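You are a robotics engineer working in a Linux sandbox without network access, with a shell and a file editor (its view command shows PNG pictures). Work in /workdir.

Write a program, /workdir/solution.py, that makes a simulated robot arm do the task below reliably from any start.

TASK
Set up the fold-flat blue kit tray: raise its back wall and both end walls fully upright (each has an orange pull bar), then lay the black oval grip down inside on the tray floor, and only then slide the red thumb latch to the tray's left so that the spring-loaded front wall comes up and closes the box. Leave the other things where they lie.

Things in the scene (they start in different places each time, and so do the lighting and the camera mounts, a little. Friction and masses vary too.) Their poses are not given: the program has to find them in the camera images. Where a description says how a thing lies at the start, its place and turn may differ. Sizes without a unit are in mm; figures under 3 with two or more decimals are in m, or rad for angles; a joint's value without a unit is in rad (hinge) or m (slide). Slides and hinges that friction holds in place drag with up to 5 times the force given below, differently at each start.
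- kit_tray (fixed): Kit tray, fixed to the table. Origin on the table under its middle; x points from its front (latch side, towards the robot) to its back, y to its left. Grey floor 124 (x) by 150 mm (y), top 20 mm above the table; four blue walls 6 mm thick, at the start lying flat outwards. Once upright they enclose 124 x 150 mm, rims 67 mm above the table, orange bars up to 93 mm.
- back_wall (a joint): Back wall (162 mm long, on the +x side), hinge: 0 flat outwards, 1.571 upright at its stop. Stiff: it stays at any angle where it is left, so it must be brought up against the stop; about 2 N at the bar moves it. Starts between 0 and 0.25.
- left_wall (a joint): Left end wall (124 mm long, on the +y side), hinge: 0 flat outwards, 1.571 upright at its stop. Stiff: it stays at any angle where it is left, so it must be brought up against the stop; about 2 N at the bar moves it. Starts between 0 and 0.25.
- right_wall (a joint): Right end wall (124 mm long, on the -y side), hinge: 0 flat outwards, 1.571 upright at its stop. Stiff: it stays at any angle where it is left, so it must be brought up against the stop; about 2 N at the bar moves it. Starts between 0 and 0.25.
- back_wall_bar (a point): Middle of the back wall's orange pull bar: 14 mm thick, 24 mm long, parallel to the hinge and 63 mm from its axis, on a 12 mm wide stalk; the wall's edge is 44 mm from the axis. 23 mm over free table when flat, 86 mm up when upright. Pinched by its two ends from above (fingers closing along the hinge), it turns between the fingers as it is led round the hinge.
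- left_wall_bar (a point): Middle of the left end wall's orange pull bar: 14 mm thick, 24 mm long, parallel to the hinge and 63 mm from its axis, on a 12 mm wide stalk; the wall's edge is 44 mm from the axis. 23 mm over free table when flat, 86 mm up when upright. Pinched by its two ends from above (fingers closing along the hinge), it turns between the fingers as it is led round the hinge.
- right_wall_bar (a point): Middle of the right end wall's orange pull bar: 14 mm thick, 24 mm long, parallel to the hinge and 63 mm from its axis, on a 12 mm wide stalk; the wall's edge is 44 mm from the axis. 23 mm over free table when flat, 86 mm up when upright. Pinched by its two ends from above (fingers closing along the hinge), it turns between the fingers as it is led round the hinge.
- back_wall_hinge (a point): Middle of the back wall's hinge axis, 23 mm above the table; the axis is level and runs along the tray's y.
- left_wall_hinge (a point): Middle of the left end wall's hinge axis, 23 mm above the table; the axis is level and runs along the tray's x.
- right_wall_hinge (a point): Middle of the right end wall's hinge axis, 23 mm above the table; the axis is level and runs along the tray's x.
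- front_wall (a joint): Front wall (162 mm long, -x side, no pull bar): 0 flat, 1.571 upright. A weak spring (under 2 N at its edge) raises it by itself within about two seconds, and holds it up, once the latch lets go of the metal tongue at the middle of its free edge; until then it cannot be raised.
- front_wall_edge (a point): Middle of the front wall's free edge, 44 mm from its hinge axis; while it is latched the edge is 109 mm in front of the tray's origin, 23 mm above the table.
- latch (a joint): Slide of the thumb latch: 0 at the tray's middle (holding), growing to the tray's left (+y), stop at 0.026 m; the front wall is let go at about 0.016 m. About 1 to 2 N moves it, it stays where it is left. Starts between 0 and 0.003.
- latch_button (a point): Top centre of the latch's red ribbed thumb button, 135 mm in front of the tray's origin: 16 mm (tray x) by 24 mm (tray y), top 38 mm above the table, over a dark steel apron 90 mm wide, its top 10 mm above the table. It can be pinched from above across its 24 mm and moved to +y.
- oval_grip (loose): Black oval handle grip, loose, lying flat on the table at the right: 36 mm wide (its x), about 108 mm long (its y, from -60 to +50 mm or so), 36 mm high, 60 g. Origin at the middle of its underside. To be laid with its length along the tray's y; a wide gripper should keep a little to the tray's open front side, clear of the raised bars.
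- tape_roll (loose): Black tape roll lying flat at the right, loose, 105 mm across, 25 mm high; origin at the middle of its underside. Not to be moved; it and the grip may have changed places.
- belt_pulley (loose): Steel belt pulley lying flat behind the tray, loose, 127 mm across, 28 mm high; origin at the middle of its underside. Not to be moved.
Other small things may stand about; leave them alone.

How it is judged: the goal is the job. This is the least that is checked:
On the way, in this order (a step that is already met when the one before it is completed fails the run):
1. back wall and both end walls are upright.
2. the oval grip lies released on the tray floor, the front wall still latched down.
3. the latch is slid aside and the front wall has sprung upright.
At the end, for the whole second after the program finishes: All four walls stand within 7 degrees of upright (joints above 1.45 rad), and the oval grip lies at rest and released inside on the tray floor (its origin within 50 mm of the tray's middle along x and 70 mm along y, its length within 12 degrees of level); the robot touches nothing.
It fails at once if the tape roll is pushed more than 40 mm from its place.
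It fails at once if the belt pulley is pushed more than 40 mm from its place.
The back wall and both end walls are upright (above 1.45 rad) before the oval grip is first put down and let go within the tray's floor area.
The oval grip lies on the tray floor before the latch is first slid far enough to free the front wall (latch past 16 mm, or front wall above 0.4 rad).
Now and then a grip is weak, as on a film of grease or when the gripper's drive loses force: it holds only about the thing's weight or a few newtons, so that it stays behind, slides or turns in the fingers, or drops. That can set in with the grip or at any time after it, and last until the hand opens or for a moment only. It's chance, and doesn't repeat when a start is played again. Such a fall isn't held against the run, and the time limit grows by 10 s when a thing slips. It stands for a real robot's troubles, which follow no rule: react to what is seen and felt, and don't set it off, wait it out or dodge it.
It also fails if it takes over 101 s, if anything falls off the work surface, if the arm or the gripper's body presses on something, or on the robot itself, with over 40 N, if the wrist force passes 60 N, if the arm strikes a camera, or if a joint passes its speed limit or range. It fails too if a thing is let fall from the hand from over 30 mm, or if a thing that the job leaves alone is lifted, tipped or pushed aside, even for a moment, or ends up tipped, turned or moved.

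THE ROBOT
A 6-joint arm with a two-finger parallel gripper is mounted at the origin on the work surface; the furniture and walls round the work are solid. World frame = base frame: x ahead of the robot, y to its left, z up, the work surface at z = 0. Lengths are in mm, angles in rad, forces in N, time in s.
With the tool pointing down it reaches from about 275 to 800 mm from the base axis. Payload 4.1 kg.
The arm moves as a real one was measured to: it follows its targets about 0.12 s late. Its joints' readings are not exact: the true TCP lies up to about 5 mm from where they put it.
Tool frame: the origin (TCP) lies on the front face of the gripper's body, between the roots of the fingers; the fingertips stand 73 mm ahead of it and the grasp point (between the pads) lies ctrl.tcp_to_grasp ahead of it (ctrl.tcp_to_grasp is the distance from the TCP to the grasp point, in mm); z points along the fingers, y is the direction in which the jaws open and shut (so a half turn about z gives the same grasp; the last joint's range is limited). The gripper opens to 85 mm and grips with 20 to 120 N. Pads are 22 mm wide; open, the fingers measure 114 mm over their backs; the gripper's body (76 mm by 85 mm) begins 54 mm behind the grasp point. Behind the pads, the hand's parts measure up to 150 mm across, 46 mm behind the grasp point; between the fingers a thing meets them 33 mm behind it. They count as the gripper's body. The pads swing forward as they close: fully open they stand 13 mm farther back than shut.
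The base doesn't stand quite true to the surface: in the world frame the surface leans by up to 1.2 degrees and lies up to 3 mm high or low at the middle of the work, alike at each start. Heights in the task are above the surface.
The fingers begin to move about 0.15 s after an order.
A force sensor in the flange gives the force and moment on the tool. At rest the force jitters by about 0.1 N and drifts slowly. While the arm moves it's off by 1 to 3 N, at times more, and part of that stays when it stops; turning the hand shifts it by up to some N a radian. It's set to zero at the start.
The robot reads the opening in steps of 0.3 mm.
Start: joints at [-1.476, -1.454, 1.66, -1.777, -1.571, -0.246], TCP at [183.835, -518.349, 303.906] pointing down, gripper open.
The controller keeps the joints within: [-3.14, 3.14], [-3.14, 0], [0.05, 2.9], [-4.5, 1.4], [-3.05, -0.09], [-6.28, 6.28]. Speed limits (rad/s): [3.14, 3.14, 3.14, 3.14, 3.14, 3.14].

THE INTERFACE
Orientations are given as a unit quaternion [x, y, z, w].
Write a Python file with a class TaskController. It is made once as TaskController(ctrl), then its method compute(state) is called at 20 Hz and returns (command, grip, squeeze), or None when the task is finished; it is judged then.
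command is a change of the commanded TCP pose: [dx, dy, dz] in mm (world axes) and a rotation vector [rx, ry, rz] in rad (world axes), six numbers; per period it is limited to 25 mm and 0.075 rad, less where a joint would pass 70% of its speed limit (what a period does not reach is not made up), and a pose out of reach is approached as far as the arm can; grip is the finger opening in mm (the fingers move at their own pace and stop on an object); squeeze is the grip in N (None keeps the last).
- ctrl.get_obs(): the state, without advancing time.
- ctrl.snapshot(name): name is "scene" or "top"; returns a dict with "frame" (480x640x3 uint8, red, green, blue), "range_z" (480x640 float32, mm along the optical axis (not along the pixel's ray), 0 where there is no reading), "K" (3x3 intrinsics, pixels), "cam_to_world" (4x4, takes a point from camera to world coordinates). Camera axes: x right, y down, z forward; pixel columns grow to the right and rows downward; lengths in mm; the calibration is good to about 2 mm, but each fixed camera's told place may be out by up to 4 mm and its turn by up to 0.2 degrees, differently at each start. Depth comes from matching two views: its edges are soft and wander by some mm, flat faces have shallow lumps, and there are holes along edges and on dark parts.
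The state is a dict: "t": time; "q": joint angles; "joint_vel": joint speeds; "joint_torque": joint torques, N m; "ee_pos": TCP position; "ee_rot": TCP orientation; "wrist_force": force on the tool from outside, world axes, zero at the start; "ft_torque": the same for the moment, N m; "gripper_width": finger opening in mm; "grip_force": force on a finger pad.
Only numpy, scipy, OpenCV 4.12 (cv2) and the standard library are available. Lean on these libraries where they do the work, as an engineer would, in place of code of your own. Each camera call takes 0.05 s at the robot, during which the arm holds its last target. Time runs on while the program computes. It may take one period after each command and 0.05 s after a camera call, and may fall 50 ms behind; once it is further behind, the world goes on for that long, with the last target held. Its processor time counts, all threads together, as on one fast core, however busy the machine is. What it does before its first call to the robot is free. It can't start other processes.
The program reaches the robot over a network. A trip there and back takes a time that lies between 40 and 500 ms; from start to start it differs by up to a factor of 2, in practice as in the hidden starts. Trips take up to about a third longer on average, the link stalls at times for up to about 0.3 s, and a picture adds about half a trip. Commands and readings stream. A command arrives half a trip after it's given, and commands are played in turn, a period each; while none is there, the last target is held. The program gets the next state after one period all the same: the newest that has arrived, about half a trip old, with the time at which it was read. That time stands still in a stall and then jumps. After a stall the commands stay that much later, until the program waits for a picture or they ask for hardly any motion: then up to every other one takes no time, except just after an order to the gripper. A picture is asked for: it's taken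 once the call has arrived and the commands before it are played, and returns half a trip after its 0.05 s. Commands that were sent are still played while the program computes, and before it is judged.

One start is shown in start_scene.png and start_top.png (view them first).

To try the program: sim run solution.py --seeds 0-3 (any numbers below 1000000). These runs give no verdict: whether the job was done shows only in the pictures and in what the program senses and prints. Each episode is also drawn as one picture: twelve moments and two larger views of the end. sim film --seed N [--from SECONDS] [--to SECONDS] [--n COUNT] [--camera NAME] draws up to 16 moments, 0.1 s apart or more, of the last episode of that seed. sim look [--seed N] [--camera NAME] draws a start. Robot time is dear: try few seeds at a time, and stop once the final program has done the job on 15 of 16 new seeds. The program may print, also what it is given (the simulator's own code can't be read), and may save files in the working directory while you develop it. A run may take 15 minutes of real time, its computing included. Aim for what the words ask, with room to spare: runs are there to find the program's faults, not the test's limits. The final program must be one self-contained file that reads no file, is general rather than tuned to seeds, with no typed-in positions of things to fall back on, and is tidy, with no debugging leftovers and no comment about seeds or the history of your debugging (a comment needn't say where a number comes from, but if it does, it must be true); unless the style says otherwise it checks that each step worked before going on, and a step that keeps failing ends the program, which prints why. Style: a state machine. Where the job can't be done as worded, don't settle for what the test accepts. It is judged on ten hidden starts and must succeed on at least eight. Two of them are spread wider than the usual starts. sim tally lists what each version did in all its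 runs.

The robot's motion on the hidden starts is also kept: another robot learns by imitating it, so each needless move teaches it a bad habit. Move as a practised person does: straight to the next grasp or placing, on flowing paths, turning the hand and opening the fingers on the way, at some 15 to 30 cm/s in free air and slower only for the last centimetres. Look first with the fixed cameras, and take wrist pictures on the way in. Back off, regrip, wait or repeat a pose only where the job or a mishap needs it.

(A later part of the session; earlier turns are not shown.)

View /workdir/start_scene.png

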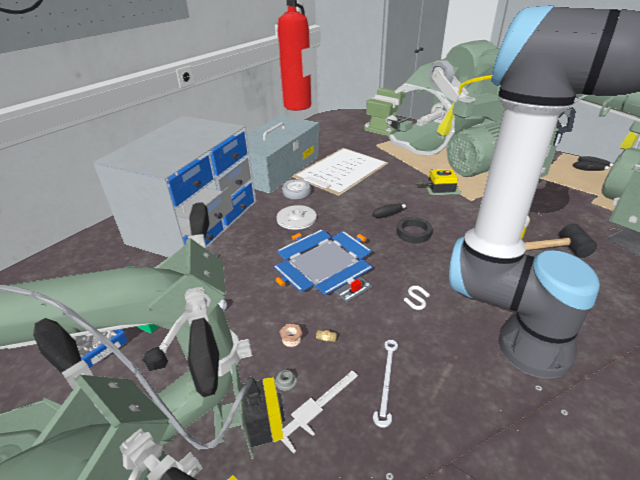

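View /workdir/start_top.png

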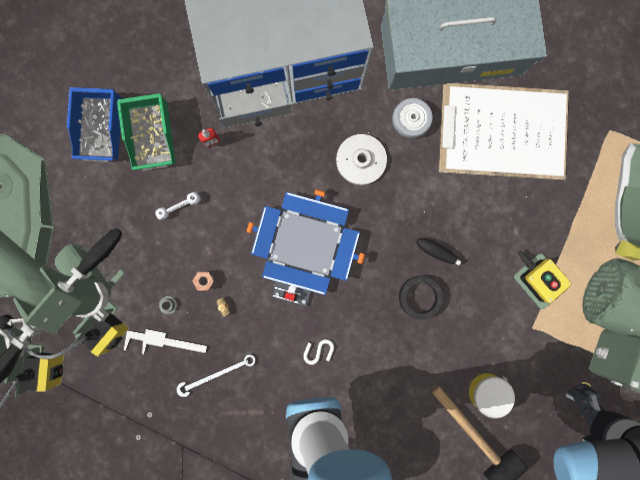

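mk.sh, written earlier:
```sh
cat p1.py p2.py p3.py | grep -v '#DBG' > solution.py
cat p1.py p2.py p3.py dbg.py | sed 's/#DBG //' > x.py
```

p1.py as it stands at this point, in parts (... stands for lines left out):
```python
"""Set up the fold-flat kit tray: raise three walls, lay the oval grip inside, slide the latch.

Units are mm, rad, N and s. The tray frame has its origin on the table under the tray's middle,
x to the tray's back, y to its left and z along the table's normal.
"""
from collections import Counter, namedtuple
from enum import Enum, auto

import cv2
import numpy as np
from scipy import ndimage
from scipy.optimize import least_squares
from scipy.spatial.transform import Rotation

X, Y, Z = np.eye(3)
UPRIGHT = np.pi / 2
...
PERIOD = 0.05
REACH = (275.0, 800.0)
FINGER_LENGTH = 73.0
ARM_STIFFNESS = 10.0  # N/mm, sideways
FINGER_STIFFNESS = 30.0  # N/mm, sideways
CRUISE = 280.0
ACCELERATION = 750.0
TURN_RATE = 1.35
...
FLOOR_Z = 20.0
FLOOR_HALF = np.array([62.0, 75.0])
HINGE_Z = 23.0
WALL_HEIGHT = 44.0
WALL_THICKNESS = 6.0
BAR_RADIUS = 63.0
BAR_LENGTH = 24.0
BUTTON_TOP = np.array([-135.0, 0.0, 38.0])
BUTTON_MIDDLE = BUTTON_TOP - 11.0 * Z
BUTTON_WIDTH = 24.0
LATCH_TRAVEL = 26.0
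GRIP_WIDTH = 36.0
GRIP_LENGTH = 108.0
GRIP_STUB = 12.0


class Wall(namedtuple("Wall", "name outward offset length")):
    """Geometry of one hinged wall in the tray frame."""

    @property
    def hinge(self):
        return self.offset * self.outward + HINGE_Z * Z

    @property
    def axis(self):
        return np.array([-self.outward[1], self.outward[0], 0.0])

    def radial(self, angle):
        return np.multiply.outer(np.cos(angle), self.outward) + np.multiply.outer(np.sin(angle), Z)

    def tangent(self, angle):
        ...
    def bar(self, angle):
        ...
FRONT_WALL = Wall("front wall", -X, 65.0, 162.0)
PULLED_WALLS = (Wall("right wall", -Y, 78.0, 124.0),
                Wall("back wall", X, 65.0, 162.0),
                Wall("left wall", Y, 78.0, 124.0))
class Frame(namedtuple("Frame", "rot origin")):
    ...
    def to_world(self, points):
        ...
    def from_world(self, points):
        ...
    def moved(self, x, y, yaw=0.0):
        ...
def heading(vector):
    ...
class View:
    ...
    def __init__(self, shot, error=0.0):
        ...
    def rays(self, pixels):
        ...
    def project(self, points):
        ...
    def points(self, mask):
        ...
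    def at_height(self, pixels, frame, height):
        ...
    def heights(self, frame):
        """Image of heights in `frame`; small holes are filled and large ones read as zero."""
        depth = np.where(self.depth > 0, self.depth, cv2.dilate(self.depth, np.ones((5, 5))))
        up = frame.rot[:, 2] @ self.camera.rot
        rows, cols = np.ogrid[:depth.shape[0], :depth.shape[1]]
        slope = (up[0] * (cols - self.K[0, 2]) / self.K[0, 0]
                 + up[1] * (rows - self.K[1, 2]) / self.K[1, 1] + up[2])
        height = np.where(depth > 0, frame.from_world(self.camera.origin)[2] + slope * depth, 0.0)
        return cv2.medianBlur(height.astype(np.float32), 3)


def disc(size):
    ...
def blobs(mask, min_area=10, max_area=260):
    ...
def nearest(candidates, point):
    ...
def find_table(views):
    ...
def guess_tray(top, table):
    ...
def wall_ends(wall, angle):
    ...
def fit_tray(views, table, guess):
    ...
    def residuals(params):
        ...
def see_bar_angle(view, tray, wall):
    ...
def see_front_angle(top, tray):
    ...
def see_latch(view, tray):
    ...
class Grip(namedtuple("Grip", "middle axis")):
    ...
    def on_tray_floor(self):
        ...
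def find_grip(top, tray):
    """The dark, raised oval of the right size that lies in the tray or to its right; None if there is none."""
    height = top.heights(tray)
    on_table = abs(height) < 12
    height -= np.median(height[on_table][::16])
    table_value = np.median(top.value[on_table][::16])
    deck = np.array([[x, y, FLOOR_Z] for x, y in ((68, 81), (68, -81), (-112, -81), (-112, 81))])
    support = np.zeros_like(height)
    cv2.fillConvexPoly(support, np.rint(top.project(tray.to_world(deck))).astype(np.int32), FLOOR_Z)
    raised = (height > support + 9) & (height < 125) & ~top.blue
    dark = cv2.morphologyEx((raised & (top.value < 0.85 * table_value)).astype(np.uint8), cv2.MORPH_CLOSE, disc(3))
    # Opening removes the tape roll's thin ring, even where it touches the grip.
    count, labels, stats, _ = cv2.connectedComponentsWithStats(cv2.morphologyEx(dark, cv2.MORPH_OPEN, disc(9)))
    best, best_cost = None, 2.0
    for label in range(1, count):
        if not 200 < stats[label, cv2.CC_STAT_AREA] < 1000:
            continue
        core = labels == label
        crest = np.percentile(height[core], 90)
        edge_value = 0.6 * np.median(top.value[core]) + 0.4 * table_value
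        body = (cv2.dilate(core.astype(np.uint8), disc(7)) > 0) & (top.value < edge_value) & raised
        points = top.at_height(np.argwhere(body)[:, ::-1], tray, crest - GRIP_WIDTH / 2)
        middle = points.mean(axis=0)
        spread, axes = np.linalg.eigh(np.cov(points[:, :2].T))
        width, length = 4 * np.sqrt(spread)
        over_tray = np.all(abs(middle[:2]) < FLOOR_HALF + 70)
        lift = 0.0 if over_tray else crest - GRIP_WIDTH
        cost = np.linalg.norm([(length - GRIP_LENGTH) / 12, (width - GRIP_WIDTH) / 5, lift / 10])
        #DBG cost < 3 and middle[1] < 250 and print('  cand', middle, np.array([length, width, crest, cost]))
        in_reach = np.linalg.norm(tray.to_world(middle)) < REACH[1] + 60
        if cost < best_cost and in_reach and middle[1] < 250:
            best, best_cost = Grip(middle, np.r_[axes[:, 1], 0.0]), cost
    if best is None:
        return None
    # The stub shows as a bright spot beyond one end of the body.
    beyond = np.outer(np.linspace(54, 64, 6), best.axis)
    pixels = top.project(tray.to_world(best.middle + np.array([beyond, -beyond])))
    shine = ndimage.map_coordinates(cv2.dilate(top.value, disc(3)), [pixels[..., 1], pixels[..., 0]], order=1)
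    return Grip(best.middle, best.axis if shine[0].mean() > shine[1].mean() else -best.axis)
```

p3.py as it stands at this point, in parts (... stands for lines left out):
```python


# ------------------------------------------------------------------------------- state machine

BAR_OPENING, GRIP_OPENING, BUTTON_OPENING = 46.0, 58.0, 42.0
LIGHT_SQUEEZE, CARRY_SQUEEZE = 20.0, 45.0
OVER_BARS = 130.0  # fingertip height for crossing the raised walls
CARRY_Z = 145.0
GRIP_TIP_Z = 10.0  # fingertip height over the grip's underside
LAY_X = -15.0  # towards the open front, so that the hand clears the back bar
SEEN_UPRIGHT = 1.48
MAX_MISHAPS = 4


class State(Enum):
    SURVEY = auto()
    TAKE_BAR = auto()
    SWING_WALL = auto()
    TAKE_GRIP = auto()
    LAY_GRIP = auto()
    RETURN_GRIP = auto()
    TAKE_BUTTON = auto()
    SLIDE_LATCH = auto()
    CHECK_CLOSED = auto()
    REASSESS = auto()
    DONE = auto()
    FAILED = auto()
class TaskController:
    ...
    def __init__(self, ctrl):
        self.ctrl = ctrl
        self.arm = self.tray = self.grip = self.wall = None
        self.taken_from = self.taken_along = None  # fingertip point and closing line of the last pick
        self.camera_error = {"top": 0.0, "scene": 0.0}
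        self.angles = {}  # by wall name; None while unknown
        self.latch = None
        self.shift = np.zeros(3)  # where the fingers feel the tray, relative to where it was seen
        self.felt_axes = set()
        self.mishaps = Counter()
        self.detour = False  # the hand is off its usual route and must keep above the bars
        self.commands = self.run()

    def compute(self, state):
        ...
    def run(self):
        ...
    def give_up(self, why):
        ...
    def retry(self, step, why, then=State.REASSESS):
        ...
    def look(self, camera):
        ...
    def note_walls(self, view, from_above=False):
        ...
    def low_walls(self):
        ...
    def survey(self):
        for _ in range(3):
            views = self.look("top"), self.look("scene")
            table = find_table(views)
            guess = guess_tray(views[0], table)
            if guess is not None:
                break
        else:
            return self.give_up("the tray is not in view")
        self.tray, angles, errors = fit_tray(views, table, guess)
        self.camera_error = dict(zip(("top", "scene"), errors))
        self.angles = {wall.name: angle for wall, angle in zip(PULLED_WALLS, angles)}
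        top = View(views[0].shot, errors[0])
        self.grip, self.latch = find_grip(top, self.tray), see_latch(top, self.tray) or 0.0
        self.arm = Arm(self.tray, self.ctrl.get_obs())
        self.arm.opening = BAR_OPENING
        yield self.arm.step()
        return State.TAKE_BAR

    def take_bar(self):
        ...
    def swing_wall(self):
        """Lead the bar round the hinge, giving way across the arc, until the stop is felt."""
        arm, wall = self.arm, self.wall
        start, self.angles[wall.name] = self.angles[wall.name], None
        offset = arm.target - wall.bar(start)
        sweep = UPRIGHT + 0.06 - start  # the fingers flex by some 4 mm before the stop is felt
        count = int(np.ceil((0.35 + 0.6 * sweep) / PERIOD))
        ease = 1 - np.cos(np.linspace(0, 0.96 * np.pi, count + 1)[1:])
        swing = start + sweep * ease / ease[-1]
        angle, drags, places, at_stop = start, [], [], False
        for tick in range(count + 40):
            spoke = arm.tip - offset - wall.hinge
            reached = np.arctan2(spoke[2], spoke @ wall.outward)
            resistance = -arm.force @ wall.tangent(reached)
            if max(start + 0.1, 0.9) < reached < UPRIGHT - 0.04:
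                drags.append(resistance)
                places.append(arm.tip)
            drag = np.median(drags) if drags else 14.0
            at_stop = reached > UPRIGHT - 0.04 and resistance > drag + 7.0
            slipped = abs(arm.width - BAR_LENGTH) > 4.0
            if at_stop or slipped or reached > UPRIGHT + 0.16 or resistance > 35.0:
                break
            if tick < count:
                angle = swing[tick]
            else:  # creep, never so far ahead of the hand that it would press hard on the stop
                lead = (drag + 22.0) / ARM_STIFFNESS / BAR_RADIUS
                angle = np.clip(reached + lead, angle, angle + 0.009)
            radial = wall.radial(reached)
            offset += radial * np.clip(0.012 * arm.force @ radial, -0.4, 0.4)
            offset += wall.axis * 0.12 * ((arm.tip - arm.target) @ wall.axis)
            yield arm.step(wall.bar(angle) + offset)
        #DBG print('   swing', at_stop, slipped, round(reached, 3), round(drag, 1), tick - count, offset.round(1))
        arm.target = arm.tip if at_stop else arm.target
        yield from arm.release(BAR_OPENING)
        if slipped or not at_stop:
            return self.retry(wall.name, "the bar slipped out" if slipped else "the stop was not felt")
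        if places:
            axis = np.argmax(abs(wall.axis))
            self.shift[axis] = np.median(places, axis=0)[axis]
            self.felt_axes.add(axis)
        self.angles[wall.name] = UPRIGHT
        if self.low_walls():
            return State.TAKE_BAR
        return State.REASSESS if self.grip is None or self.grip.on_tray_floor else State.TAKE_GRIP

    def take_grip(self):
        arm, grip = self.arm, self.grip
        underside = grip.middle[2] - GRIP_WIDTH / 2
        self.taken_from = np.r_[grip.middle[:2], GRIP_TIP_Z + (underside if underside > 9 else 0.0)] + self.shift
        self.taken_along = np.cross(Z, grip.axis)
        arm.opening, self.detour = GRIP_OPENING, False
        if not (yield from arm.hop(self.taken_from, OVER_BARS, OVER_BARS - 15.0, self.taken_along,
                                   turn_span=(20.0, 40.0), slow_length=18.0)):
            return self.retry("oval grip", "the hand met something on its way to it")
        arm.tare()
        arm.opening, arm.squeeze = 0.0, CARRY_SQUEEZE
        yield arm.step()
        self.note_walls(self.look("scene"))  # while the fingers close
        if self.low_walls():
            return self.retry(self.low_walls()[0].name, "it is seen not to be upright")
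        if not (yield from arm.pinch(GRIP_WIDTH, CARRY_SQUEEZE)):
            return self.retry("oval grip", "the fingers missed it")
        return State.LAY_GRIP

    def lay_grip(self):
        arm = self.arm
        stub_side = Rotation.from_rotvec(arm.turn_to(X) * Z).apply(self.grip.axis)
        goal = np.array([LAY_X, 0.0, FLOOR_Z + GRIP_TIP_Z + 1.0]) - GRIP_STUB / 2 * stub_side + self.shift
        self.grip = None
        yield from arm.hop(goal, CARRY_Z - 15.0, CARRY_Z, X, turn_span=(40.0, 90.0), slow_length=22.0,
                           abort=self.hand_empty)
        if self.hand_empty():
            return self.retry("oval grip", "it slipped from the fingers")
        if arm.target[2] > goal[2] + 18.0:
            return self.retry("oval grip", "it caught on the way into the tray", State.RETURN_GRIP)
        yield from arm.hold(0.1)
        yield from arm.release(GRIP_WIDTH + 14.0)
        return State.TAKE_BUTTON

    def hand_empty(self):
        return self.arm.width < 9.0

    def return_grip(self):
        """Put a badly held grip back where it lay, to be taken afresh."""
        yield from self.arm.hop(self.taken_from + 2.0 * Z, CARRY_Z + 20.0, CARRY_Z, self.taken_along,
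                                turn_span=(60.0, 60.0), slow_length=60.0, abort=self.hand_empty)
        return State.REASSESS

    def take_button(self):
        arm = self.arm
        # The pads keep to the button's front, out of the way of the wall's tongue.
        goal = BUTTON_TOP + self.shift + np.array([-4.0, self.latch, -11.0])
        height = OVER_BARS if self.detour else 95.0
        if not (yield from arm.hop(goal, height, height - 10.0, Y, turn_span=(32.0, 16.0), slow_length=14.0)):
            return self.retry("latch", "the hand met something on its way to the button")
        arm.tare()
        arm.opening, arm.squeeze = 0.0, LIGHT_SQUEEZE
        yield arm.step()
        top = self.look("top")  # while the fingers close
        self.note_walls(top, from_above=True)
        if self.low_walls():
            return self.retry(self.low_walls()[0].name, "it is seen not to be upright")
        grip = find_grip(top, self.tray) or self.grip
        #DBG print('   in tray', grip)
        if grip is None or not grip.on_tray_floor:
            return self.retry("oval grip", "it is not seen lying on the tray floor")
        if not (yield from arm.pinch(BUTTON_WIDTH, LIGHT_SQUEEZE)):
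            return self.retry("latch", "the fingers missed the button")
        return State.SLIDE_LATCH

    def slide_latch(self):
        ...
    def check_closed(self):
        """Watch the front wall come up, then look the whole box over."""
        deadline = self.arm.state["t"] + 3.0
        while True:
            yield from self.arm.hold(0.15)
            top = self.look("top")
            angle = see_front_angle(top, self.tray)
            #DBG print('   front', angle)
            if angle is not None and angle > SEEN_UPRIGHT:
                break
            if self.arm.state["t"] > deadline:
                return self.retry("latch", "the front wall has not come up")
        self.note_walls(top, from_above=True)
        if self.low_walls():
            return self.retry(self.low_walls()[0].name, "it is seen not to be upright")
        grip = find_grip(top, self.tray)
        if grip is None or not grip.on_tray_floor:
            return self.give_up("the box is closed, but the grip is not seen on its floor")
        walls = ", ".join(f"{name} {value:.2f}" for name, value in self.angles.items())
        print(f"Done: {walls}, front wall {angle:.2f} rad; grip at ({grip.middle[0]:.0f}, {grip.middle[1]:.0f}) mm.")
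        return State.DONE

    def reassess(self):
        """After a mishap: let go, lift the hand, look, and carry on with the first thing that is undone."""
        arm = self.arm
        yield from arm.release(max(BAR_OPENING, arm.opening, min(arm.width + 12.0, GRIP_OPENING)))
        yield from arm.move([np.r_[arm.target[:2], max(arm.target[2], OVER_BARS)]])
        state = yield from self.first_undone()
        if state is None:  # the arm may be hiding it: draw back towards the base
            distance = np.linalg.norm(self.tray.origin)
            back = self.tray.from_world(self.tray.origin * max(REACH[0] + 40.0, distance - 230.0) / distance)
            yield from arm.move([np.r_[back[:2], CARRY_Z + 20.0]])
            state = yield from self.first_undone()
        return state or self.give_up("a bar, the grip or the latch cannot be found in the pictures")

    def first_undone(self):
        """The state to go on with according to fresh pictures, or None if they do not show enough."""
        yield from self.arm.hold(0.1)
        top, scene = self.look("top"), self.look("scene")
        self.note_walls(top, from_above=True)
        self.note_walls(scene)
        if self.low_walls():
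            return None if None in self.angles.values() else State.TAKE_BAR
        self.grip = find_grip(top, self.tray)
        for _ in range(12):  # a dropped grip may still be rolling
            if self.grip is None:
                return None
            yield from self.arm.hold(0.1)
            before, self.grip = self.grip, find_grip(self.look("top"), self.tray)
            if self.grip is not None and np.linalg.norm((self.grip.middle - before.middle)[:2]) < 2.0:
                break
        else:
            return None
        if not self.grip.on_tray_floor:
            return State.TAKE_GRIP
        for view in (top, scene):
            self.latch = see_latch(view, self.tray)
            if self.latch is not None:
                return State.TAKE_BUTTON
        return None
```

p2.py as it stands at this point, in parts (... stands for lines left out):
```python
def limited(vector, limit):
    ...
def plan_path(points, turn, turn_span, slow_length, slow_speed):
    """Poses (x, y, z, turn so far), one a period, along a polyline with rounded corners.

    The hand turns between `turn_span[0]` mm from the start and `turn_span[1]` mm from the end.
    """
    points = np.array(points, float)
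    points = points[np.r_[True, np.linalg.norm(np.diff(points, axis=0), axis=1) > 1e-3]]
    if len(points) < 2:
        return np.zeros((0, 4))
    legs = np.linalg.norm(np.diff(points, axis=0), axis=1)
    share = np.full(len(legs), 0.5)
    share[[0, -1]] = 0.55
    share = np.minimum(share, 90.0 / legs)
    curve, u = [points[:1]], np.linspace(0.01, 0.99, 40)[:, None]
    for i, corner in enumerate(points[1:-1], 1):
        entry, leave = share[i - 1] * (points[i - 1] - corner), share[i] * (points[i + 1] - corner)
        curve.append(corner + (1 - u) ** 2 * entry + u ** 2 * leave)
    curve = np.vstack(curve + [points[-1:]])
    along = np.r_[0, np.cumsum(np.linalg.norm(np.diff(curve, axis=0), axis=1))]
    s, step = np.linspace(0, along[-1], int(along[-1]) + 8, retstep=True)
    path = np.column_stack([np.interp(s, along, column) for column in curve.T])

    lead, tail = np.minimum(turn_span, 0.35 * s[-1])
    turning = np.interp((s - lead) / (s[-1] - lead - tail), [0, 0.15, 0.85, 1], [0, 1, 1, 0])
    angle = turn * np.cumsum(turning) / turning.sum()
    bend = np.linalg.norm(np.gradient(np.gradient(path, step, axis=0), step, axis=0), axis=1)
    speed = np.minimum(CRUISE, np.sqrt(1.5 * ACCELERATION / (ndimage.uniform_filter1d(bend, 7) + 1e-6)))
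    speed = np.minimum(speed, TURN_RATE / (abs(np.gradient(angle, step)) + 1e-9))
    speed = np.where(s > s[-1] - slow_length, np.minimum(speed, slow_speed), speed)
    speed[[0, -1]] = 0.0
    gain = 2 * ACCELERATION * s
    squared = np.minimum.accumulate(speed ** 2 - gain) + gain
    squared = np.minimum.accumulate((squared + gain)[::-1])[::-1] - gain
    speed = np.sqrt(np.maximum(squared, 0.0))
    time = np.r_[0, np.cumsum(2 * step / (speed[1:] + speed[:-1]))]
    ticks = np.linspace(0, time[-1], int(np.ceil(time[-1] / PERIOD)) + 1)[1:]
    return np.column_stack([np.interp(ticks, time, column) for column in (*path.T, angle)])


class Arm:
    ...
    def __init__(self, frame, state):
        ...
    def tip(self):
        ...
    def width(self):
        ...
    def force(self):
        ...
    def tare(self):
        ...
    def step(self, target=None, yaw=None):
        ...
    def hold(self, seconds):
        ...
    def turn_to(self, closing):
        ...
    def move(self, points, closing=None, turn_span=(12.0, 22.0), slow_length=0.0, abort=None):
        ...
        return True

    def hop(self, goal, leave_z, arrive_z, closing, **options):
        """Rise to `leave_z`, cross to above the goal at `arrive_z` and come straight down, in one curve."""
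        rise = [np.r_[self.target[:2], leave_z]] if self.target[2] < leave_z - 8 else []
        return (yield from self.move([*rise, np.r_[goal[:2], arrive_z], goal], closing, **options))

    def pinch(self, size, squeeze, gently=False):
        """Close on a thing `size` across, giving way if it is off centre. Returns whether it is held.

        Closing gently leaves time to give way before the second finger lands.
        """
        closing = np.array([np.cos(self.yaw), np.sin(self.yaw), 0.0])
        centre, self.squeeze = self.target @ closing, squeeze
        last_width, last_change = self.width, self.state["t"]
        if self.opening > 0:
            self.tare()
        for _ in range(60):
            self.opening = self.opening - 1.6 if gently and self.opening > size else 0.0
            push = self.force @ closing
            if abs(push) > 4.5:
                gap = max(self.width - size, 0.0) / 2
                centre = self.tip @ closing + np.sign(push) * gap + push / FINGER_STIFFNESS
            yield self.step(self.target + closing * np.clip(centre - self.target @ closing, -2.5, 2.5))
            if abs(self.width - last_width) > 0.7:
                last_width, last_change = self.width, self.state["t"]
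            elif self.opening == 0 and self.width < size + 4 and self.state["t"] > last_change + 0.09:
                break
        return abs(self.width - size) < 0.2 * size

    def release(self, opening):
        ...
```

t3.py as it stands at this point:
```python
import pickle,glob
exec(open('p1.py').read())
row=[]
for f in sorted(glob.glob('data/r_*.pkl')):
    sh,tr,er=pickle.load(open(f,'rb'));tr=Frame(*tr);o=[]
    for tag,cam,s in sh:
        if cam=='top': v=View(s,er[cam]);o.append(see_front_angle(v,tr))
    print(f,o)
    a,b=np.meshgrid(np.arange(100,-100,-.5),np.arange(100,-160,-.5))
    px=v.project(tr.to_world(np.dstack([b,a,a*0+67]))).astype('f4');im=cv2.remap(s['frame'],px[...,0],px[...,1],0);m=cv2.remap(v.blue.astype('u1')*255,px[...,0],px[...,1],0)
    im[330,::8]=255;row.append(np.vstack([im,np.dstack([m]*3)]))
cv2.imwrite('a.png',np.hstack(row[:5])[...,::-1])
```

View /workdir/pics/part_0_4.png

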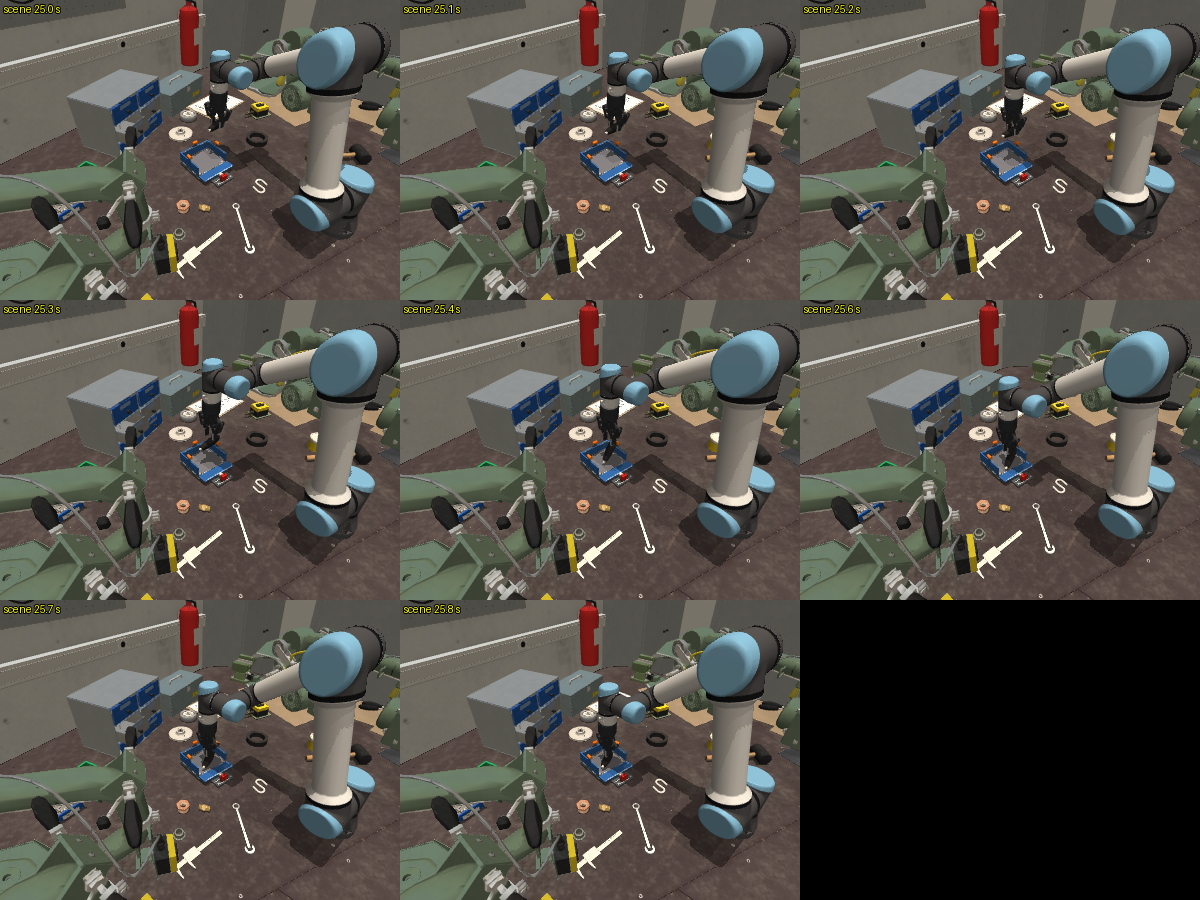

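```bash
cd /workdir; python3 - <<'E'
s=open('p1.py').read()
s=s.replace("from enum import Enum, auto\n","from enum import Enum, auto\nfrom itertools import product\n")
s=s.replace("GRIP_STUB = 12.0\n","""GRIP_STUB = 12.0

# How they are handled.
BAR_OPENING, GRIP_OPENING, BUTTON_OPENING = 46.0, 58.0, 42.0
LIGHT_SQUEEZE, CARRY_SQUEEZE = 20.0, 45.0
OVER_BARS, CARRY_Z = 130.0, 145.0  # fingertip heights for crossing the raised walls, empty and laden
GRIP_TIP_Z = 10.0  # fingertip height over the grip's underside
LAY_X = -15.0  # towards the open front, so that the hand clears the back bar
SEEN_UPRIGHT = 1.48
MAX_MISHAPS = 4
""")
s+='''

# Fingertip point, closing line and opening; `along` is the distance from the grip's middle towards its stub.
Grasp = namedtuple("Grasp", "point closing opening along")


def raised_tray_points():
    """Points on the rims and bars of the three raised walls, which are too thin for the depth image."""
    spread = np.linspace(-0.5, 0.5, 25)[:, None]
    points = []
    for wall, side in product(PULLED_WALLS, (-1, 1)):
        rim = wall.hinge + WALL_HEIGHT * Z + side * WALL_THICKNESS / 2 * wall.outward
        bar = wall.bar(UPRIGHT) + 6.0 * (Z + side * wall.outward)
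        points += [rim + spread * wall.length * wall.axis, bar + spread[::4] * BAR_LENGTH * wall.axis]
    return np.vstack(points)


def intrusion(grasp, obstacles):
    """How deep the worst obstacle point reaches into the open hand's outline; negative if all are clear."""
    local = obstacles - grasp.point
    up, half_gap = local[:, 2], grasp.opening / 2
    half_span = half_gap + np.interp(up, [0, 36, 65], [9, 15, 38])
    half_thickness = np.interp(up, [36, 44, 68, 73], [11, 20, 20, 38])
    depth = np.minimum.reduce([half_span - abs(local @ grasp.closing),
                               half_thickness - abs(local @ np.cross(Z, grasp.closing)), up])
    return depth.max(initial=-np.inf)


def plan_grasp(top, tray, grip):
    """Square across the grip's middle, or as near to that as its neighbours allow; None if there is no room."""
    near = np.zeros(top.depth.shape, np.uint8)
    cv2.circle(near, top.project(tray.to_world(grip.middle)).astype(int).tolist(), 45, 1, -1)
    seen = tray.from_world(top.points(near > 0))
    underside = grip.middle[2] - GRIP_WIDTH / 2
    base = max(underside, FLOOR_Z) if underside > 12 else 0.0
    local, across = seen - grip.middle, np.cross(Z, grip.axis)
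    itself = (abs(local @ across) < GRIP_WIDTH / 2 + 9) & (abs(local @ grip.axis) < GRIP_LENGTH / 2 + 20)
    standing = (seen[:, 2] > base + 13) & (seen[:, 2] < OVER_BARS - 20)
    obstacles = np.vstack([seen[standing & ~itself], raised_tray_points()])
    best, best_cost = None, np.inf
    jaws = [(0.0, GRIP_OPENING), (0.0, 47.0), (0.3, 53.0), (-0.3, 53.0), (0.55, 62.0), (-0.55, 62.0)]
    for (skew, opening), along in product(jaws, (0, 8, -8, 16, -16, 24, -24, 32)):
        point = np.r_[grip.middle[:2], base + GRIP_TIP_Z] + along * grip.axis
        grasp = Grasp(point, Rotation.from_rotvec(skew * Z).apply(across), opening, along)
        depth = intrusion(grasp, obstacles)
        cost = max(depth + 6.0, 0.0) + 0.15 * abs(along) + 8.0 * abs(skew) + 0.05 * abs(opening - GRIP_OPENING)
        if depth < 3.0 and cost < best_cost:
            best, best_cost = grasp, cost
    #DBG print('   grasp', best, best_cost)
    return best
'''
open('p1.py','w').write(s)

s=open('p3.py').read()
s=s[:s.index('BAR_OPENING, GRIP')]+s[s.index('class State'):]
s=s.replace("self.grip = self.wall = None\n        self.taken_from = self.taken_along = None  # fingertip point and closing line of the last pick","self.wall = self.grip = self.grasp = None")
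s=s.replace("        self.arm = Arm(self.tray","        self.grasp = self.grip and plan_grasp(top, self.tray, self.grip)\n        self.arm = Arm(self.tray")
s=s.replace("State.REASSESS if self.grip is None or self.grip.on_tray_floor else","State.REASSESS if self.grasp is None else")
s=s.replace("""            return State.TAKE_GRIP
        for view""","""            self.grasp = plan_grasp(top, self.tray, self.grip)
            return self.grasp and State.TAKE_GRIP
        for view""")
s=s.replace("""            before, self.grip = self.grip, find_grip(self.look("top"), self.tray)
""","""            top = self.look("top")
            before, self.grip = self.grip, find_grip(top, self.tray)
""").replace("[:2]) < 2.0","[:2]) < 3.0")
s=s.replace('"a bar, the grip or the latch cannot be found in the pictures"','"the next thing to take is not in view, or there is no room to grasp it"')
a=s.index('    def take_grip');b=s.index('    def take_button')
s=s[:a]+'''    def take_grip(self):
        arm, grasp = self.arm, self.grasp
        arm.opening, self.detour = grasp.opening, False
        beside_tray = np.linalg.norm(grasp.point[:2]) < 190.0
        arrive_z, turned_by = (CARRY_Z, 100.0) if beside_tray else (OVER_BARS - 15.0, 40.0)
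        if not (yield from arm.hop(grasp.point + self.shift, OVER_BARS, arrive_z, grasp.closing,
                                   turn_span=(20.0, turned_by), slow_length=18.0)):
            return self.retry("oval grip", "the hand met something on its way to it")
        yield arm.start_closing(CARRY_SQUEEZE)
        self.note_walls(self.look("scene"))
        if self.low_walls():
            return self.retry(self.low_walls()[0].name, "it is seen not to be upright")
        if not (yield from arm.pinch(GRIP_WIDTH, CARRY_SQUEEZE)):
            return self.retry("oval grip", "the fingers missed it")
        return State.LAY_GRIP

    def lay_grip(self):
        arm, grasp = self.arm, self.grasp
        stub_side = np.sign(Rotation.from_rotvec(arm.turn_to(X) * Z).apply(self.grip.axis)[1])
        goal = self.shift + [LAY_X, stub_side * (grasp.along - GRIP_STUB / 2), FLOOR_Z + GRIP_TIP_Z + 1.0]
        beside_tray = np.linalg.norm(grasp.point[:2]) < 190.0
        leave_z, turn_from = (CARRY_Z + 25.0, 100.0) if beside_tray else (OVER_BARS, 40.0)
        self.grip = None
        if not (yield from arm.carry(goal, leave_z, X, turn_span=(turn_from, 90.0))):
            self.grasp = None
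            return self.retry("oval grip", "it slipped from the fingers")
        if arm.target[2] > goal[2] + 18.0:
            return self.retry("oval grip", "it caught on the way into the tray", State.RETURN_GRIP)
        self.grasp = None
        yield from arm.hold(0.1)
        yield from arm.release(GRIP_WIDTH + 14.0)
        return State.TAKE_BUTTON

    def return_grip(self):
        """Put a badly held grip back where it lay, to be taken afresh."""
        grasp, self.grasp = self.grasp, None
        yield from self.arm.carry(grasp.point + self.shift + 2.0 * Z, CARRY_Z + 25.0, grasp.closing,
                                  turn_span=(60.0, 60.0))
        return State.REASSESS

'''+s[b:]
s=s.replace('''        arm.tare()
        arm.opening, arm.squeeze = 0.0, LIGHT_SQUEEZE
        yield arm.step()
        top = self.look("top")  # while the fingers close
''','''        yield arm.start_closing(LIGHT_SQUEEZE)
        top = self.look("top")
''')
open('p3.py','w').write(s)

s=open('p2.py').read()
s=s.replace('''    def pinch(''','''    def carry(self, goal, leave_z, closing, turn_span):
        """Hop with a thing in the fingers, breaking off if it shifts. Returns whether it is still held."""
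        def shifted():
            return abs(self.width - held) > 3.0 or (firm and self.state["grip_force"] < 0.1)

        for _ in range(4):
            held, firm = self.width, self.state["grip_force"] > 0.1
            yield from self.hop(goal, leave_z, CARRY_Z, closing, turn_span=turn_span, slow_length=30.0,
                                abort=shifted)
            if not shifted():
                return True
            # Undo any descent that is still under way, or the fingers would land on the fallen thing.
            yield self.step(np.r_[self.target[:2], max(self.target[2], self.tip[2] - 15.0)])
            yield from self.hold(0.35)
            if self.width < 9.0:
                return False
        return True

    def start_closing(self, squeeze):
        """The command that begins a pinch, so that a picture can be taken while the fingers travel."""
        self.tare()
        self.opening, self.squeeze = 0.0, squeeze
        return self.step()

    def pinch(''')
s=s.replace('''        return (yield from self.move([*rise, np.r_[goal[:2], arrive_z], goal], closing, **options))''','''        points = [*rise, np.r_[goal[:2], arrive_z], goal]
        if np.linalg.norm((goal - self.target)[:2]) < 6.0 and abs(self.turn_to(closing)) < 0.05:
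            points = [goal]
        return (yield from self.move(points, closing, **options))''')
s=s.replace('''            elif self.opening == 0 and self.width < size + 4 and self.state["t"] > last_change + 0.09:
                break
        return abs(self.width - size) < 0.2 * size''','''            elif self.opening == 0 and self.width < 1.25 * size and self.state["t"] > last_change + 0.09:
                break
        return abs(self.width - size) < 0.25 * size''')
open('p2.py','w').write(s)
E
sed -i "s/s.at={'SWING_WALL':[^}]*}/s.at={}/; s/k+5:/k+3:/; s/else 42)/else 38)/" med.py
sh mk.sh; cat x.py med.py > y.py; sim run y.py --seeds 2-7 | grep -v -e swing -e TAKE_BAR -e SLIDE -e CHECK| cut -c1-170
```

```text
seed 2: ran (25.19 s)
  peaks (forces smoothed over 0.04 s; joint_speed as a share of its limit): {'wrist_N': 24.53, 'joint_speed': 0.4}
  printed:
    [  9.1  148.4   -0.24   3.9   -3.07  -0.     0.17   0.26   0.13] 0.09
      cand [ 163.44 -364.12   15.11] [113.61  39.45  33.11   0.88]
       grasp Grasp(point=array([ 163.44, -364.12,   10.  ]), closing=array([ 0.55, -0.83,  0.  ]), opening=58.0, along=0) 0.0
    {} 190
    18.9 LAY_GRIP [ 3.6 -5.4  0. ] {'right wall': 1.59, 'back wall': 1.56, 'left wall': 1.57}
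    Trying again, oval grip: it slipped from the fingers.
    21.0 REASSESS [ 3.6 -5.4  0. ] {'right wall': 1.59, 'back wall': 1.56, 'left wall': 1.57}
      cand [  31.53 -124.1    15.55] [109.48  50.22  33.55   2.85]
      cand [  31.8  -124.89   15.59] [108.04  37.95  33.59   0.39]
      cand [  33.52 -125.5    15.66] [108.91  35.69  33.66   0.1 ]
       grasp None inf
    Stopped: the next thing to take is not in view, or there is no room to grasp it.
    data/r_546_148
seed 3: ran (35.61 s)
  peaks (forces smoothed over 0.04 s; joint_speed as a share of its limit): {'wrist_N': 28.48, 'joint_speed': 0.48}
  printed:
    [ 36.9  142.68   0.05  -1.33  -1.78   0.     0.21   0.17   0.13] 0.13
      cand [ -12.49 -384.89   14.54] [112.99  37.81  32.54   0.65]
       grasp Grasp(point=array([ -26.17, -376.59,   10.  ]), closing=array([-0.52, -0.85,  0.  ]), opening=58.0, along=16) 2.4
    {} 130
    20.2 LAY_GRIP [ 1.1 -0.1  0. ] {'right wall': 1.56, 'back wall': 1.57, 'left wall': 1.58}
    Trying again, oval grip: it slipped from the fingers.
    22.3 REASSESS [ 1.1 -0.1  0. ] {'right wall': 1.56, 'back wall': 1.57, 'left wall': 1.58}
      cand [ -77.86 -172.57   16.94] [109.65  34.94  34.94   0.27]
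      cand [ -77.74 -172.88   18.11] [109.75  34.36  36.11   0.36]
       grasp Grasp(point=array([ -77.74, -172.88,   10.  ]), closing=array([ 0.58, -0.81,  0.  ]), opening=58.0, along=0) 0.0
    24.9 TAKE_GRIP [ 1.1 -0.1  0. ] {'right wall': 1.56, 'back wall': 1.57, 'left wall': 1.58}
    27.3 LAY_GRIP [ 1.1 -0.1  0. ] {'right wall': 1.56, 'back wall': 1.57, 'left wall': 1.58}
    29.9 TAKE_BUTTON [ 1.1 -0.1  0. ] {'right wall': 1.56, 'back wall': 1.57, 'left wall': 1.58}
      cand [-14.38   5.87  34.7 ] [110.2   32.16  52.7    0.79]
       in tray Grip(middle=array([-14.38,   5.87,  34.7 ]), axis=array([ 0., -1., -0.]))
       front 1.5596513763388944
      cand [-14.18   5.56  34.19] [110.22  31.83  52.19   0.85]
    Done: right wall 1.58, back wall 1.56, left wall 1.57, front wall 1.56 rad; grip at (-14, 6) mm.
    data/r_574_142
seed 4: ran (30.65 s)
  peaks (forces smoothed over 0.04 s; joint_speed as a share of its limit): {'wrist_N': 23.81, 'joint_speed': 0.48}
  printed:
    [ 9.35 35.03 -0.25 -2.26  0.81 -0.    0.25  0.15  0.11] 0.08
      cand [ 168.6  -342.99   15.16] [111.3   36.84  33.16   0.43]
       grasp Grasp(point=array([ 168.6 , -342.99,   10.  ]), closing=array([-0.5 , -0.87,  0.  ]), opening=58.0, along=0) 0.0
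    {} 80
    19.6 LAY_GRIP [ 3.9 -1.3  0. ] {'right wall': 1.58, 'back wall': 1.56, 'left wall': 1.57}
    Trying again, oval grip: it slipped from the fingers.
    22.0 REASSESS [ 3.9 -1.3  0. ] {'right wall': 1.58, 'back wall': 1.56, 'left wall': 1.57}
      cand [-12.42 -15.77  36.2 ] [109.9   34.24  54.2    0.39]
      cand [-11.8  -16.14  35.74] [108.58  34.13  53.74   0.38]
    25.0 TAKE_BUTTON [ 3.9 -1.3  0. ] {'right wall': 1.58, 'back wall': 1.56, 'left wall': 1.57}
      cand [-12.26 -16.1   34.99] [108.72  34.46  52.99   0.31]
       in tray Grip(middle=array([-12.26, -16.1 ,  34.99]), axis=array([-0.71,  0.7 ,  0.  ]))
       front 1.5533187611895296
      cand [-12.09 -15.54  35.78] [110.82  33.52  53.78   0.55]
    Done: right wall 1.58, back wall 1.57, left wall 1.57, front wall 1.55 rad; grip at (-12, -16) mm.
    data/r_546_35
seed 5: ran (30.75 s)
  peaks (forces smoothed over 0.04 s; joint_speed as a share of its limit): {'wrist_N': 27.36, 'joint_speed': 0.48}
  printed:
    [ 41.98 101.8   -0.13  -3.13   0.52  -0.     0.24   0.23   0.05] 0.12
      cand [-103.85 -472.4    15.15] [116.13  37.81  33.15   0.82]
       grasp Grasp(point=array([-103.85, -472.4 ,   10.  ]), closing=array([0., 1., 0.]), opening=58.0, along=0) 0.0
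    {} 30
    19.6 LAY_GRIP [-0.7 -1.4  0. ] {'right wall': 1.57, 'back wall': 1.57, 'left wall': 1.57}
    Trying again, oval grip: it slipped from the fingers.
    22.4 REASSESS [-0.7 -1.4  0. ] {'right wall': 1.57, 'back wall': 1.57, 'left wall': 1.57}
      cand [22.97 12.28 38.22] [110.    33.21  56.22   0.58]
      cand [22.92 12.21 38.59] [109.65  33.22  56.59   0.57]
    25.2 TAKE_BUTTON [-0.7 -1.4  0. ] {'right wall': 1.57, 'back wall': 1.57, 'left wall': 1.59}
      cand [22.8  12.21 40.62] [109.89  33.13  58.62   0.6 ]
       in tray Grip(middle=array([22.8 , 12.21, 40.62]), axis=array([-0.3 , -0.95, -0.  ]))
       front 1.5340626110554163
      cand [22.78 12.04 39.44] [109.86  33.24  57.44   0.57]
    Done: right wall 1.57, back wall 1.57, left wall 1.57, front wall 1.53 rad; grip at (23, 12) mm.
    data/r_579_101
seed 6: ran (35.38 s)
  peaks (forces smoothed over 0.04 s; joint_speed as a share of its limit): {'wrist_N': 27.15, 'joint_speed': 0.48}
  printed:
    [ 19.27 -66.31  -0.07  -2.28   0.11   0.     0.23   0.13   0.  ] 0.12
      cand [ -91.29 -203.72   15.79] [116.83  37.7   33.79   0.84]
       grasp Grasp(point=array([ -91.29, -203.72,   10.  ]), closing=array([ 0.96, -0.27,  0.  ]), opening=58.0, along=0) 0.0
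    {} 45.898518818791956
    18.3 LAY_GRIP [-1.8 -0.5  0. ] {'right wall': 1.57, 'back wall': 1.57, 'left wall': 1.56}
    Trying again, oval grip: it slipped from the fingers.
    19.2 REASSESS [-1.8 -0.5  0. ] {'right wall': 1.57, 'back wall': 1.57, 'left wall': 1.56}
      cand [ -90.8  -205.04   14.97] [112.    38.19  32.97   0.63]
      cand [ -90.7  -204.48   14.92] [113.53  39.13  32.92   0.84]
       grasp Grasp(point=array([ -90.7 , -204.48,   10.  ]), closing=array([ 0.96, -0.26,  0.  ]), opening=58.0, along=0) 0.0
    22.6 TAKE_GRIP [-1.8 -0.5  0. ] {'right wall': 1.57, 'back wall': 1.57, 'left wall': 1.55}
    24.9 LAY_GRIP [-1.8 -0.5  0. ] {'right wall': 1.57, 'back wall': 1.58, 'left wall': 1.55}
    Trying again, oval grip: it slipped from the fingers.
    26.8 REASSESS [-1.8 -0.5  0. ] {'right wall': 1.57, 'back wall': 1.58, 'left wall': 1.55}
      cand [20.91 11.71 37.63] [110.01  33.91  55.63   0.45]
      cand [21.04 11.56 36.87] [112.13  33.81  54.87   0.56]
    29.7 TAKE_BUTTON [-1.8 -0.5  0. ] {'right wall': 1.57, 'back wall': 1.57, 'left wall': 1.57}
      cand [20.94 11.97 36.2 ] [110.89  33.94  54.2    0.48]
       in tray Grip(middle=array([20.94, 11.97, 36.2 ]), axis=array([ 0.39, -0.92, -0.  ]))
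       front 1.5477094057352971
      cand [20.75 12.13 38.65] [110.58  33.85  56.65   0.48]
    Done: right wall 1.57, back wall 1.56, left wall 1.57, front wall 1.55 rad; grip at (21, 12) mm.
    data/r_556_-66
seed 7: ran (35.34 s)
  peaks (forces smoothed over 0.04 s; joint_speed as a share of its limit): {'wrist_N': 24.76, 'joint_speed': 0.52}
  printed:
    [-23.84 202.3   -0.16   2.55  -0.99  -0.     0.22   0.13   0.12] 0.1
      cand [  68.17 -393.17   15.15] [114.97  35.99  33.15   0.65]
       grasp Grasp(point=array([  68.17, -393.17,   10.  ]), closing=array([0.07, 1.  , 0.  ]), opening=58.0, along=0) 0.0
    {} 249.94028362901895
    19.9 LAY_GRIP [ 4.1 -2.4  0. ] {'right wall': 1.59, 'back wall': 1.59, 'left wall': 1.58}
    Trying again, oval grip: it slipped from the fingers.
    21.6 REASSESS [ 4.1 -2.4  0. ] {'right wall': 1.59, 'back wall': 1.59, 'left wall': 1.58}
      cand [  63.83 -145.09   17.85] [112.38  37.23  35.85   0.44]
      cand [  -5.76 -527.18    6.14] [82.95 30.25 24.14  2.66]
      cand [  63.98 -144.93   17.24] [111.38  36.99  35.24   0.35]
       grasp Grasp(point=array([  63.98, -144.93,   10.  ]), closing=array([0.23, 0.97, 0.  ]), opening=47.0, along=0) 1.08591857801635
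    24.4 TAKE_GRIP [ 4.1 -2.4  0. ] {'right wall': 1.58, 'back wall': 1.59, 'left wall': 1.58}
    26.8 LAY_GRIP [ 4.1 -2.4  0. ] {'right wall': 1.57, 'back wall': 1.59, 'left wall': 1.58}
    29.6 TAKE_BUTTON [ 4.1 -2.4  0. ] {'right wall': 1.57, 'back wall': 1.59, 'left wall': 1.58}
      cand [-14.35   6.59  36.67] [110.41  32.3   54.67   0.77]
       in tray Grip(middle=array([-14.35,   6.59,  36.67]), axis=array([ 0.03, -1.  , -0.  ]))
       front 1.547960062741193
      cand [-13.97   7.39  39.49] [107.49  33.09  57.49   0.58]
    Done: right wall 1.57, back wall 1.57, left wall 1.57, front wall 1.55 rad; grip at (-14, 7) mm.
    data/r_513_202
seed 2 drawn, picture: /workdir/pics/film_35_2.png
seed 3 drawn, picture: /workdir/pics/film_35_3.png
seed 4 drawn, picture: /workdir/pics/film_35_4.png
seed 5 drawn, picture: /workdir/pics/film_35_5.png
seed 6 drawn, picture: /workdir/pics/film_35_6.png
seed 7 drawn, picture: /workdir/pics/film_35_7.png
6 run
```

```bash
cd /workdir; python3 - <<'E'
s=open('p1.py').read()
s=s.replace('''    near = np.zeros(top.depth.shape, np.uint8)
    cv2.circle(near, top.project(tray.to_world(grip.middle)).astype(int).tolist(), 45, 1, -1)
    seen = tray.from_world(top.points(near > 0))
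''','''    near = np.zeros(top.depth.shape, np.uint8)
    near = cv2.circle(near, top.project(tray.to_world(grip.middle)).astype(int).tolist(), 45, 1, -1) > 0
    height = cv2.morphologyEx(top.heights(tray), cv2.MORPH_OPEN, np.ones((3, 3)))
    seen = top.at_height(np.argwhere(near)[:, ::-1], tray, height[near][:, None])
''').replace("GRIP_WIDTH / 2 + 9) &","GRIP_WIDTH / 2 + 10) &")
s=s.replace('''        """Image of heights in `frame`; small holes are filled and large ones read as zero."""''','''        """Image of heights over the table; small holes are filled and large ones read as table."""''')
s=s.replace('''        height = np.where(depth > 0, frame.from_world(self.camera.origin)[2] + slope * depth, 0.0)
        return cv2.medianBlur(height.astype(np.float32), 3)''','''        height = frame.from_world(self.camera.origin)[2] + slope * depth
        height -= np.median(height[abs(height) < 12][::16])
        return cv2.medianBlur(np.where(depth > 0, height, 0.0).astype(np.float32), 3)''')
s=s.replace('''    on_table = abs(height) < 12
    height -= np.median(height[on_table][::16])
    table_value = np.median(top.value[on_table][::16])
''','''    table_value = np.median(top.value[abs(height) < 8][::16])
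''')
open('p1.py','w').write(s)

s=open('p2.py').read()
s=s.replace("np.minimum(turn_span, 0.35 * s[-1])","np.minimum(turn_span, [0.3 * s[-1], 0.45 * s[-1]])")
s=s.replace('''            yield from self.hold(0.35)
            if self.width''','''            for _ in range(12):
                before = self.width
                yield from self.hold(0.35)
                if self.width < 9.0 or abs(self.width - before) < 0.5:
                    break
            if self.width''')
open('p2.py','w').write(s)

s=open('p3.py').read()
s=s.replace("        if not (yield from arm.carry(goal, leave_z, X, turn_span=(turn_from, 90.0))):","        if not (yield from arm.carry(goal, leave_z, X, turn_span)):")
s=s.replace("leave_z, turn_from = (CARRY_Z + 25.0, 100.0) if beside_tray else (OVER_BARS, 40.0)","leave_z, turn_span = (CARRY_Z + 25.0, (100.0, 90.0)) if beside_tray else (OVER_BARS, (40.0, 220.0))")
s=s.replace("slipped = abs(arm.width - BAR_LENGTH) > 4.0","radial = wall.radial(reached)\n            slipped = not at_stop and (abs(arm.width - BAR_LENGTH) > 4.0 or abs(arm.force @ radial) > 22.0)")
s=s.replace("            radial = wall.radial(reached)\n            offset +=","            offset +=").replace("if slipped or not at_stop:","if not at_stop:").replace('"the bar slipped out"','"the bar slipped"')
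a=s.index('        yield from arm.move([np.r_[arm.target[:2], max');b=s.index('        return state or')
s=s[:a]+'''        lifted, state = np.r_[arm.target[:2], max(arm.target[2], OVER_BARS)], None
        if self.low_walls():
            yield from arm.move([lifted])
            state = yield from self.first_undone()
        if state is None:  # draw back towards the base, out of the top camera's way
            distance = np.linalg.norm(self.tray.origin)
            back = self.tray.from_world(self.tray.origin * max(REACH[0] + 40.0, distance - 230.0) / distance)
            yield from arm.move([lifted, np.r_[back[:2], CARRY_Z + 20.0]])
            state = yield from self.first_undone()
'''+s[b:]
s=s.replace('''        if not self.grip.on_tray_floor:
            self.grasp = plan_grasp(top, self.tray, self.grip)
            return self.grasp and State.TAKE_GRIP
''','''        if not self.grip.on_tray_floor or abs(self.grip.axis[0]) > 0.3:
            self.grasp = plan_grasp(top, self.tray, self.grip)
            if self.grasp is not None:
                return State.TAKE_GRIP
            if not self.grip.on_tray_floor:
                return None
            print("The grip lies askew on the tray floor, with no room to grasp and straighten it.")
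''')
open('p3.py','w').write(s)
E
cat > t4.py <<'E'
import pickle,glob,re
exec(open('p1.py').read())
for f in sorted(glob.glob('data/r_*.pkl')):
    sh,tr,er=pickle.load(open(f,'rb'));tr=Frame(*tr)
    v=View(sh[0][2],er['top']);g=find_grip(v,tr);p=plan_grasp(v,tr,g)
    v=View(sh[-1][2],er['top']);g2=find_grip(v,tr);p2=g2 and plan_grasp(v,tr,g2)
    m=0;mz=0
    for l in open(f[:-3]+'txt'):
        a=[np.array(x.split(),float) for x in re.findall(r'\[(.*?)\]',l)]
        if 'SWING' in l:
            w=max(PULLED_WALLS,key=lambda w:w.outward@a[1]);r=a[1]+7*Z-w.hinge;m=max(m,abs(a[2]@r)/np.linalg.norm(r))
        else: mz=max(mz,a[2][2])
    print(f,p[2:],abs(p.closing@g.axis).round(2),p2 and (p2.point.round(),p2[2:]),round(m,1),mz)
    # lighting margins
    for k in (0.6,1.35):
        V=[View({**s[2],'frame':np.clip(s[2]['frame']*np.array([1.06,1,.94])*k,0,255).astype('u1')}) for s in sh[:2]];tb=find_table(V);gs=guess_tray(V[0],tb)
        t2,an,e2=fit_tray(V,tb,gs);g3=find_grip(View(V[0].shot,e2[0]),t2);print('     ',k,np.linalg.norm(t2.origin-tr.origin).round(1),an.round(2),g3 and np.linalg.norm(g3.middle-g.middle).round(1),end='')
    print()
E
python3 t4.py
```

```text
data/r_513_202.pkl (58.0, 0) 0.0 (array([-14.,   7.,  32.]), (58.0, 0)) 6.8 8.8
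      0.6 0.1 [0.25 0.16 0.14] 0.2      1.35 1.0 [0.05 0.   0.01] 0.4
data/r_546_148.pkl (58.0, 0) 0.0 None 8.5 6.3
      0.6 0.2 [0.18 0.25 0.13] 0.3      1.35 0.6 [0.09 0.09 0.06] 0.5
data/r_546_35.pkl (58.0, 0) 0.0 (array([-12., -16.,  30.]), (58.0, 0)) 14.9 8.4
      0.6 0.2 [0.27 0.16 0.13] 0.2      1.35 1.0 [0.11 0.04 0.03] 0.7
data/r_555_170.pkl (58.0, 0) 0.0 (array([-16.,  -8.,  30.]), (47.0, 0)) 9.4 6.6
      0.6 0.1 [0.12 0.06 0.1 ] 0.4      1.35 0.7 [0.   0.   0.01] 0.8
data/r_556_-66.pkl (58.0, 0) 0.0 (array([14., 27., 31.]), (47.0, -16)) 11.7 8.8
      0.6 0.2 [0.24 0.15 0.02] 0.2      1.35 0.3 [0.1  0.16 0.  ] 0.3
data/r_564_108.pkl (58.0, 0) 0.0 (array([-15.,   6.,  30.]), (47.0, 0)) 15.3 7.5
      0.6 0.3 [0.23 0.18 0.07] 0.1      1.35 0.1 [0.19 0.17 0.05] 0.4
data/r_569_84.pkl (58.0, 0) 0.0 (array([-15.,   7.,  30.]), (47.0, 0)) 10.3 6.7
      0.6 0.3 [0.15 0.1  0.08] 0.4      1.35 0.6 [0.13 0.   0.03] 0.8
data/r_574_142.pkl (58.0, 0) 0.0 (array([-14.,   6.,  30.]), (47.0, 0)) 12.0 8.4
      0.6 0.3 [0.23 0.18 0.13] 0.3      1.35 0.7 [0.09 0.07 0.06] 0.7
data/r_579_101.pkl (58.0, 0) 0.0 (array([ 13., -18.,  31.]), (53.0, 32)) 12.2 5.4
      0.6 0.3 [0.28 0.27 0.08] 0.4      1.35 2.0 [0.21 0.2  0.06] 2.1
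data/r_586_4.pkl (58.0, 0) 0.0 (array([-15.,  -5.,  30.]), (47.0, 0)) 7.6 5.9
      0.6 0.1 [0.25 0.11 0.26] 0.2      1.35 1.2 [0.12 0.01 0.15] 0.6
data/r_587_79.pkl (58.0, 0) 0.0 (array([-15.,  10.,  30.]), (47.0, 0)) 8.9 14.7
      0.6 0.1 [0.16 0.24 0.18] 0.2      1.35 0.3 [0.1  0.18 0.11] 0.2
data/r_589_61.pkl (58.0, 0) 0.0 (array([-15.,  -7.,  31.]), (47.0, 0)) 10.4 6.1
      0.6 0.4 [0.1  0.19 0.14] 0.3      1.35 0.8 [0.03 0.08 0.06] 0.6
```

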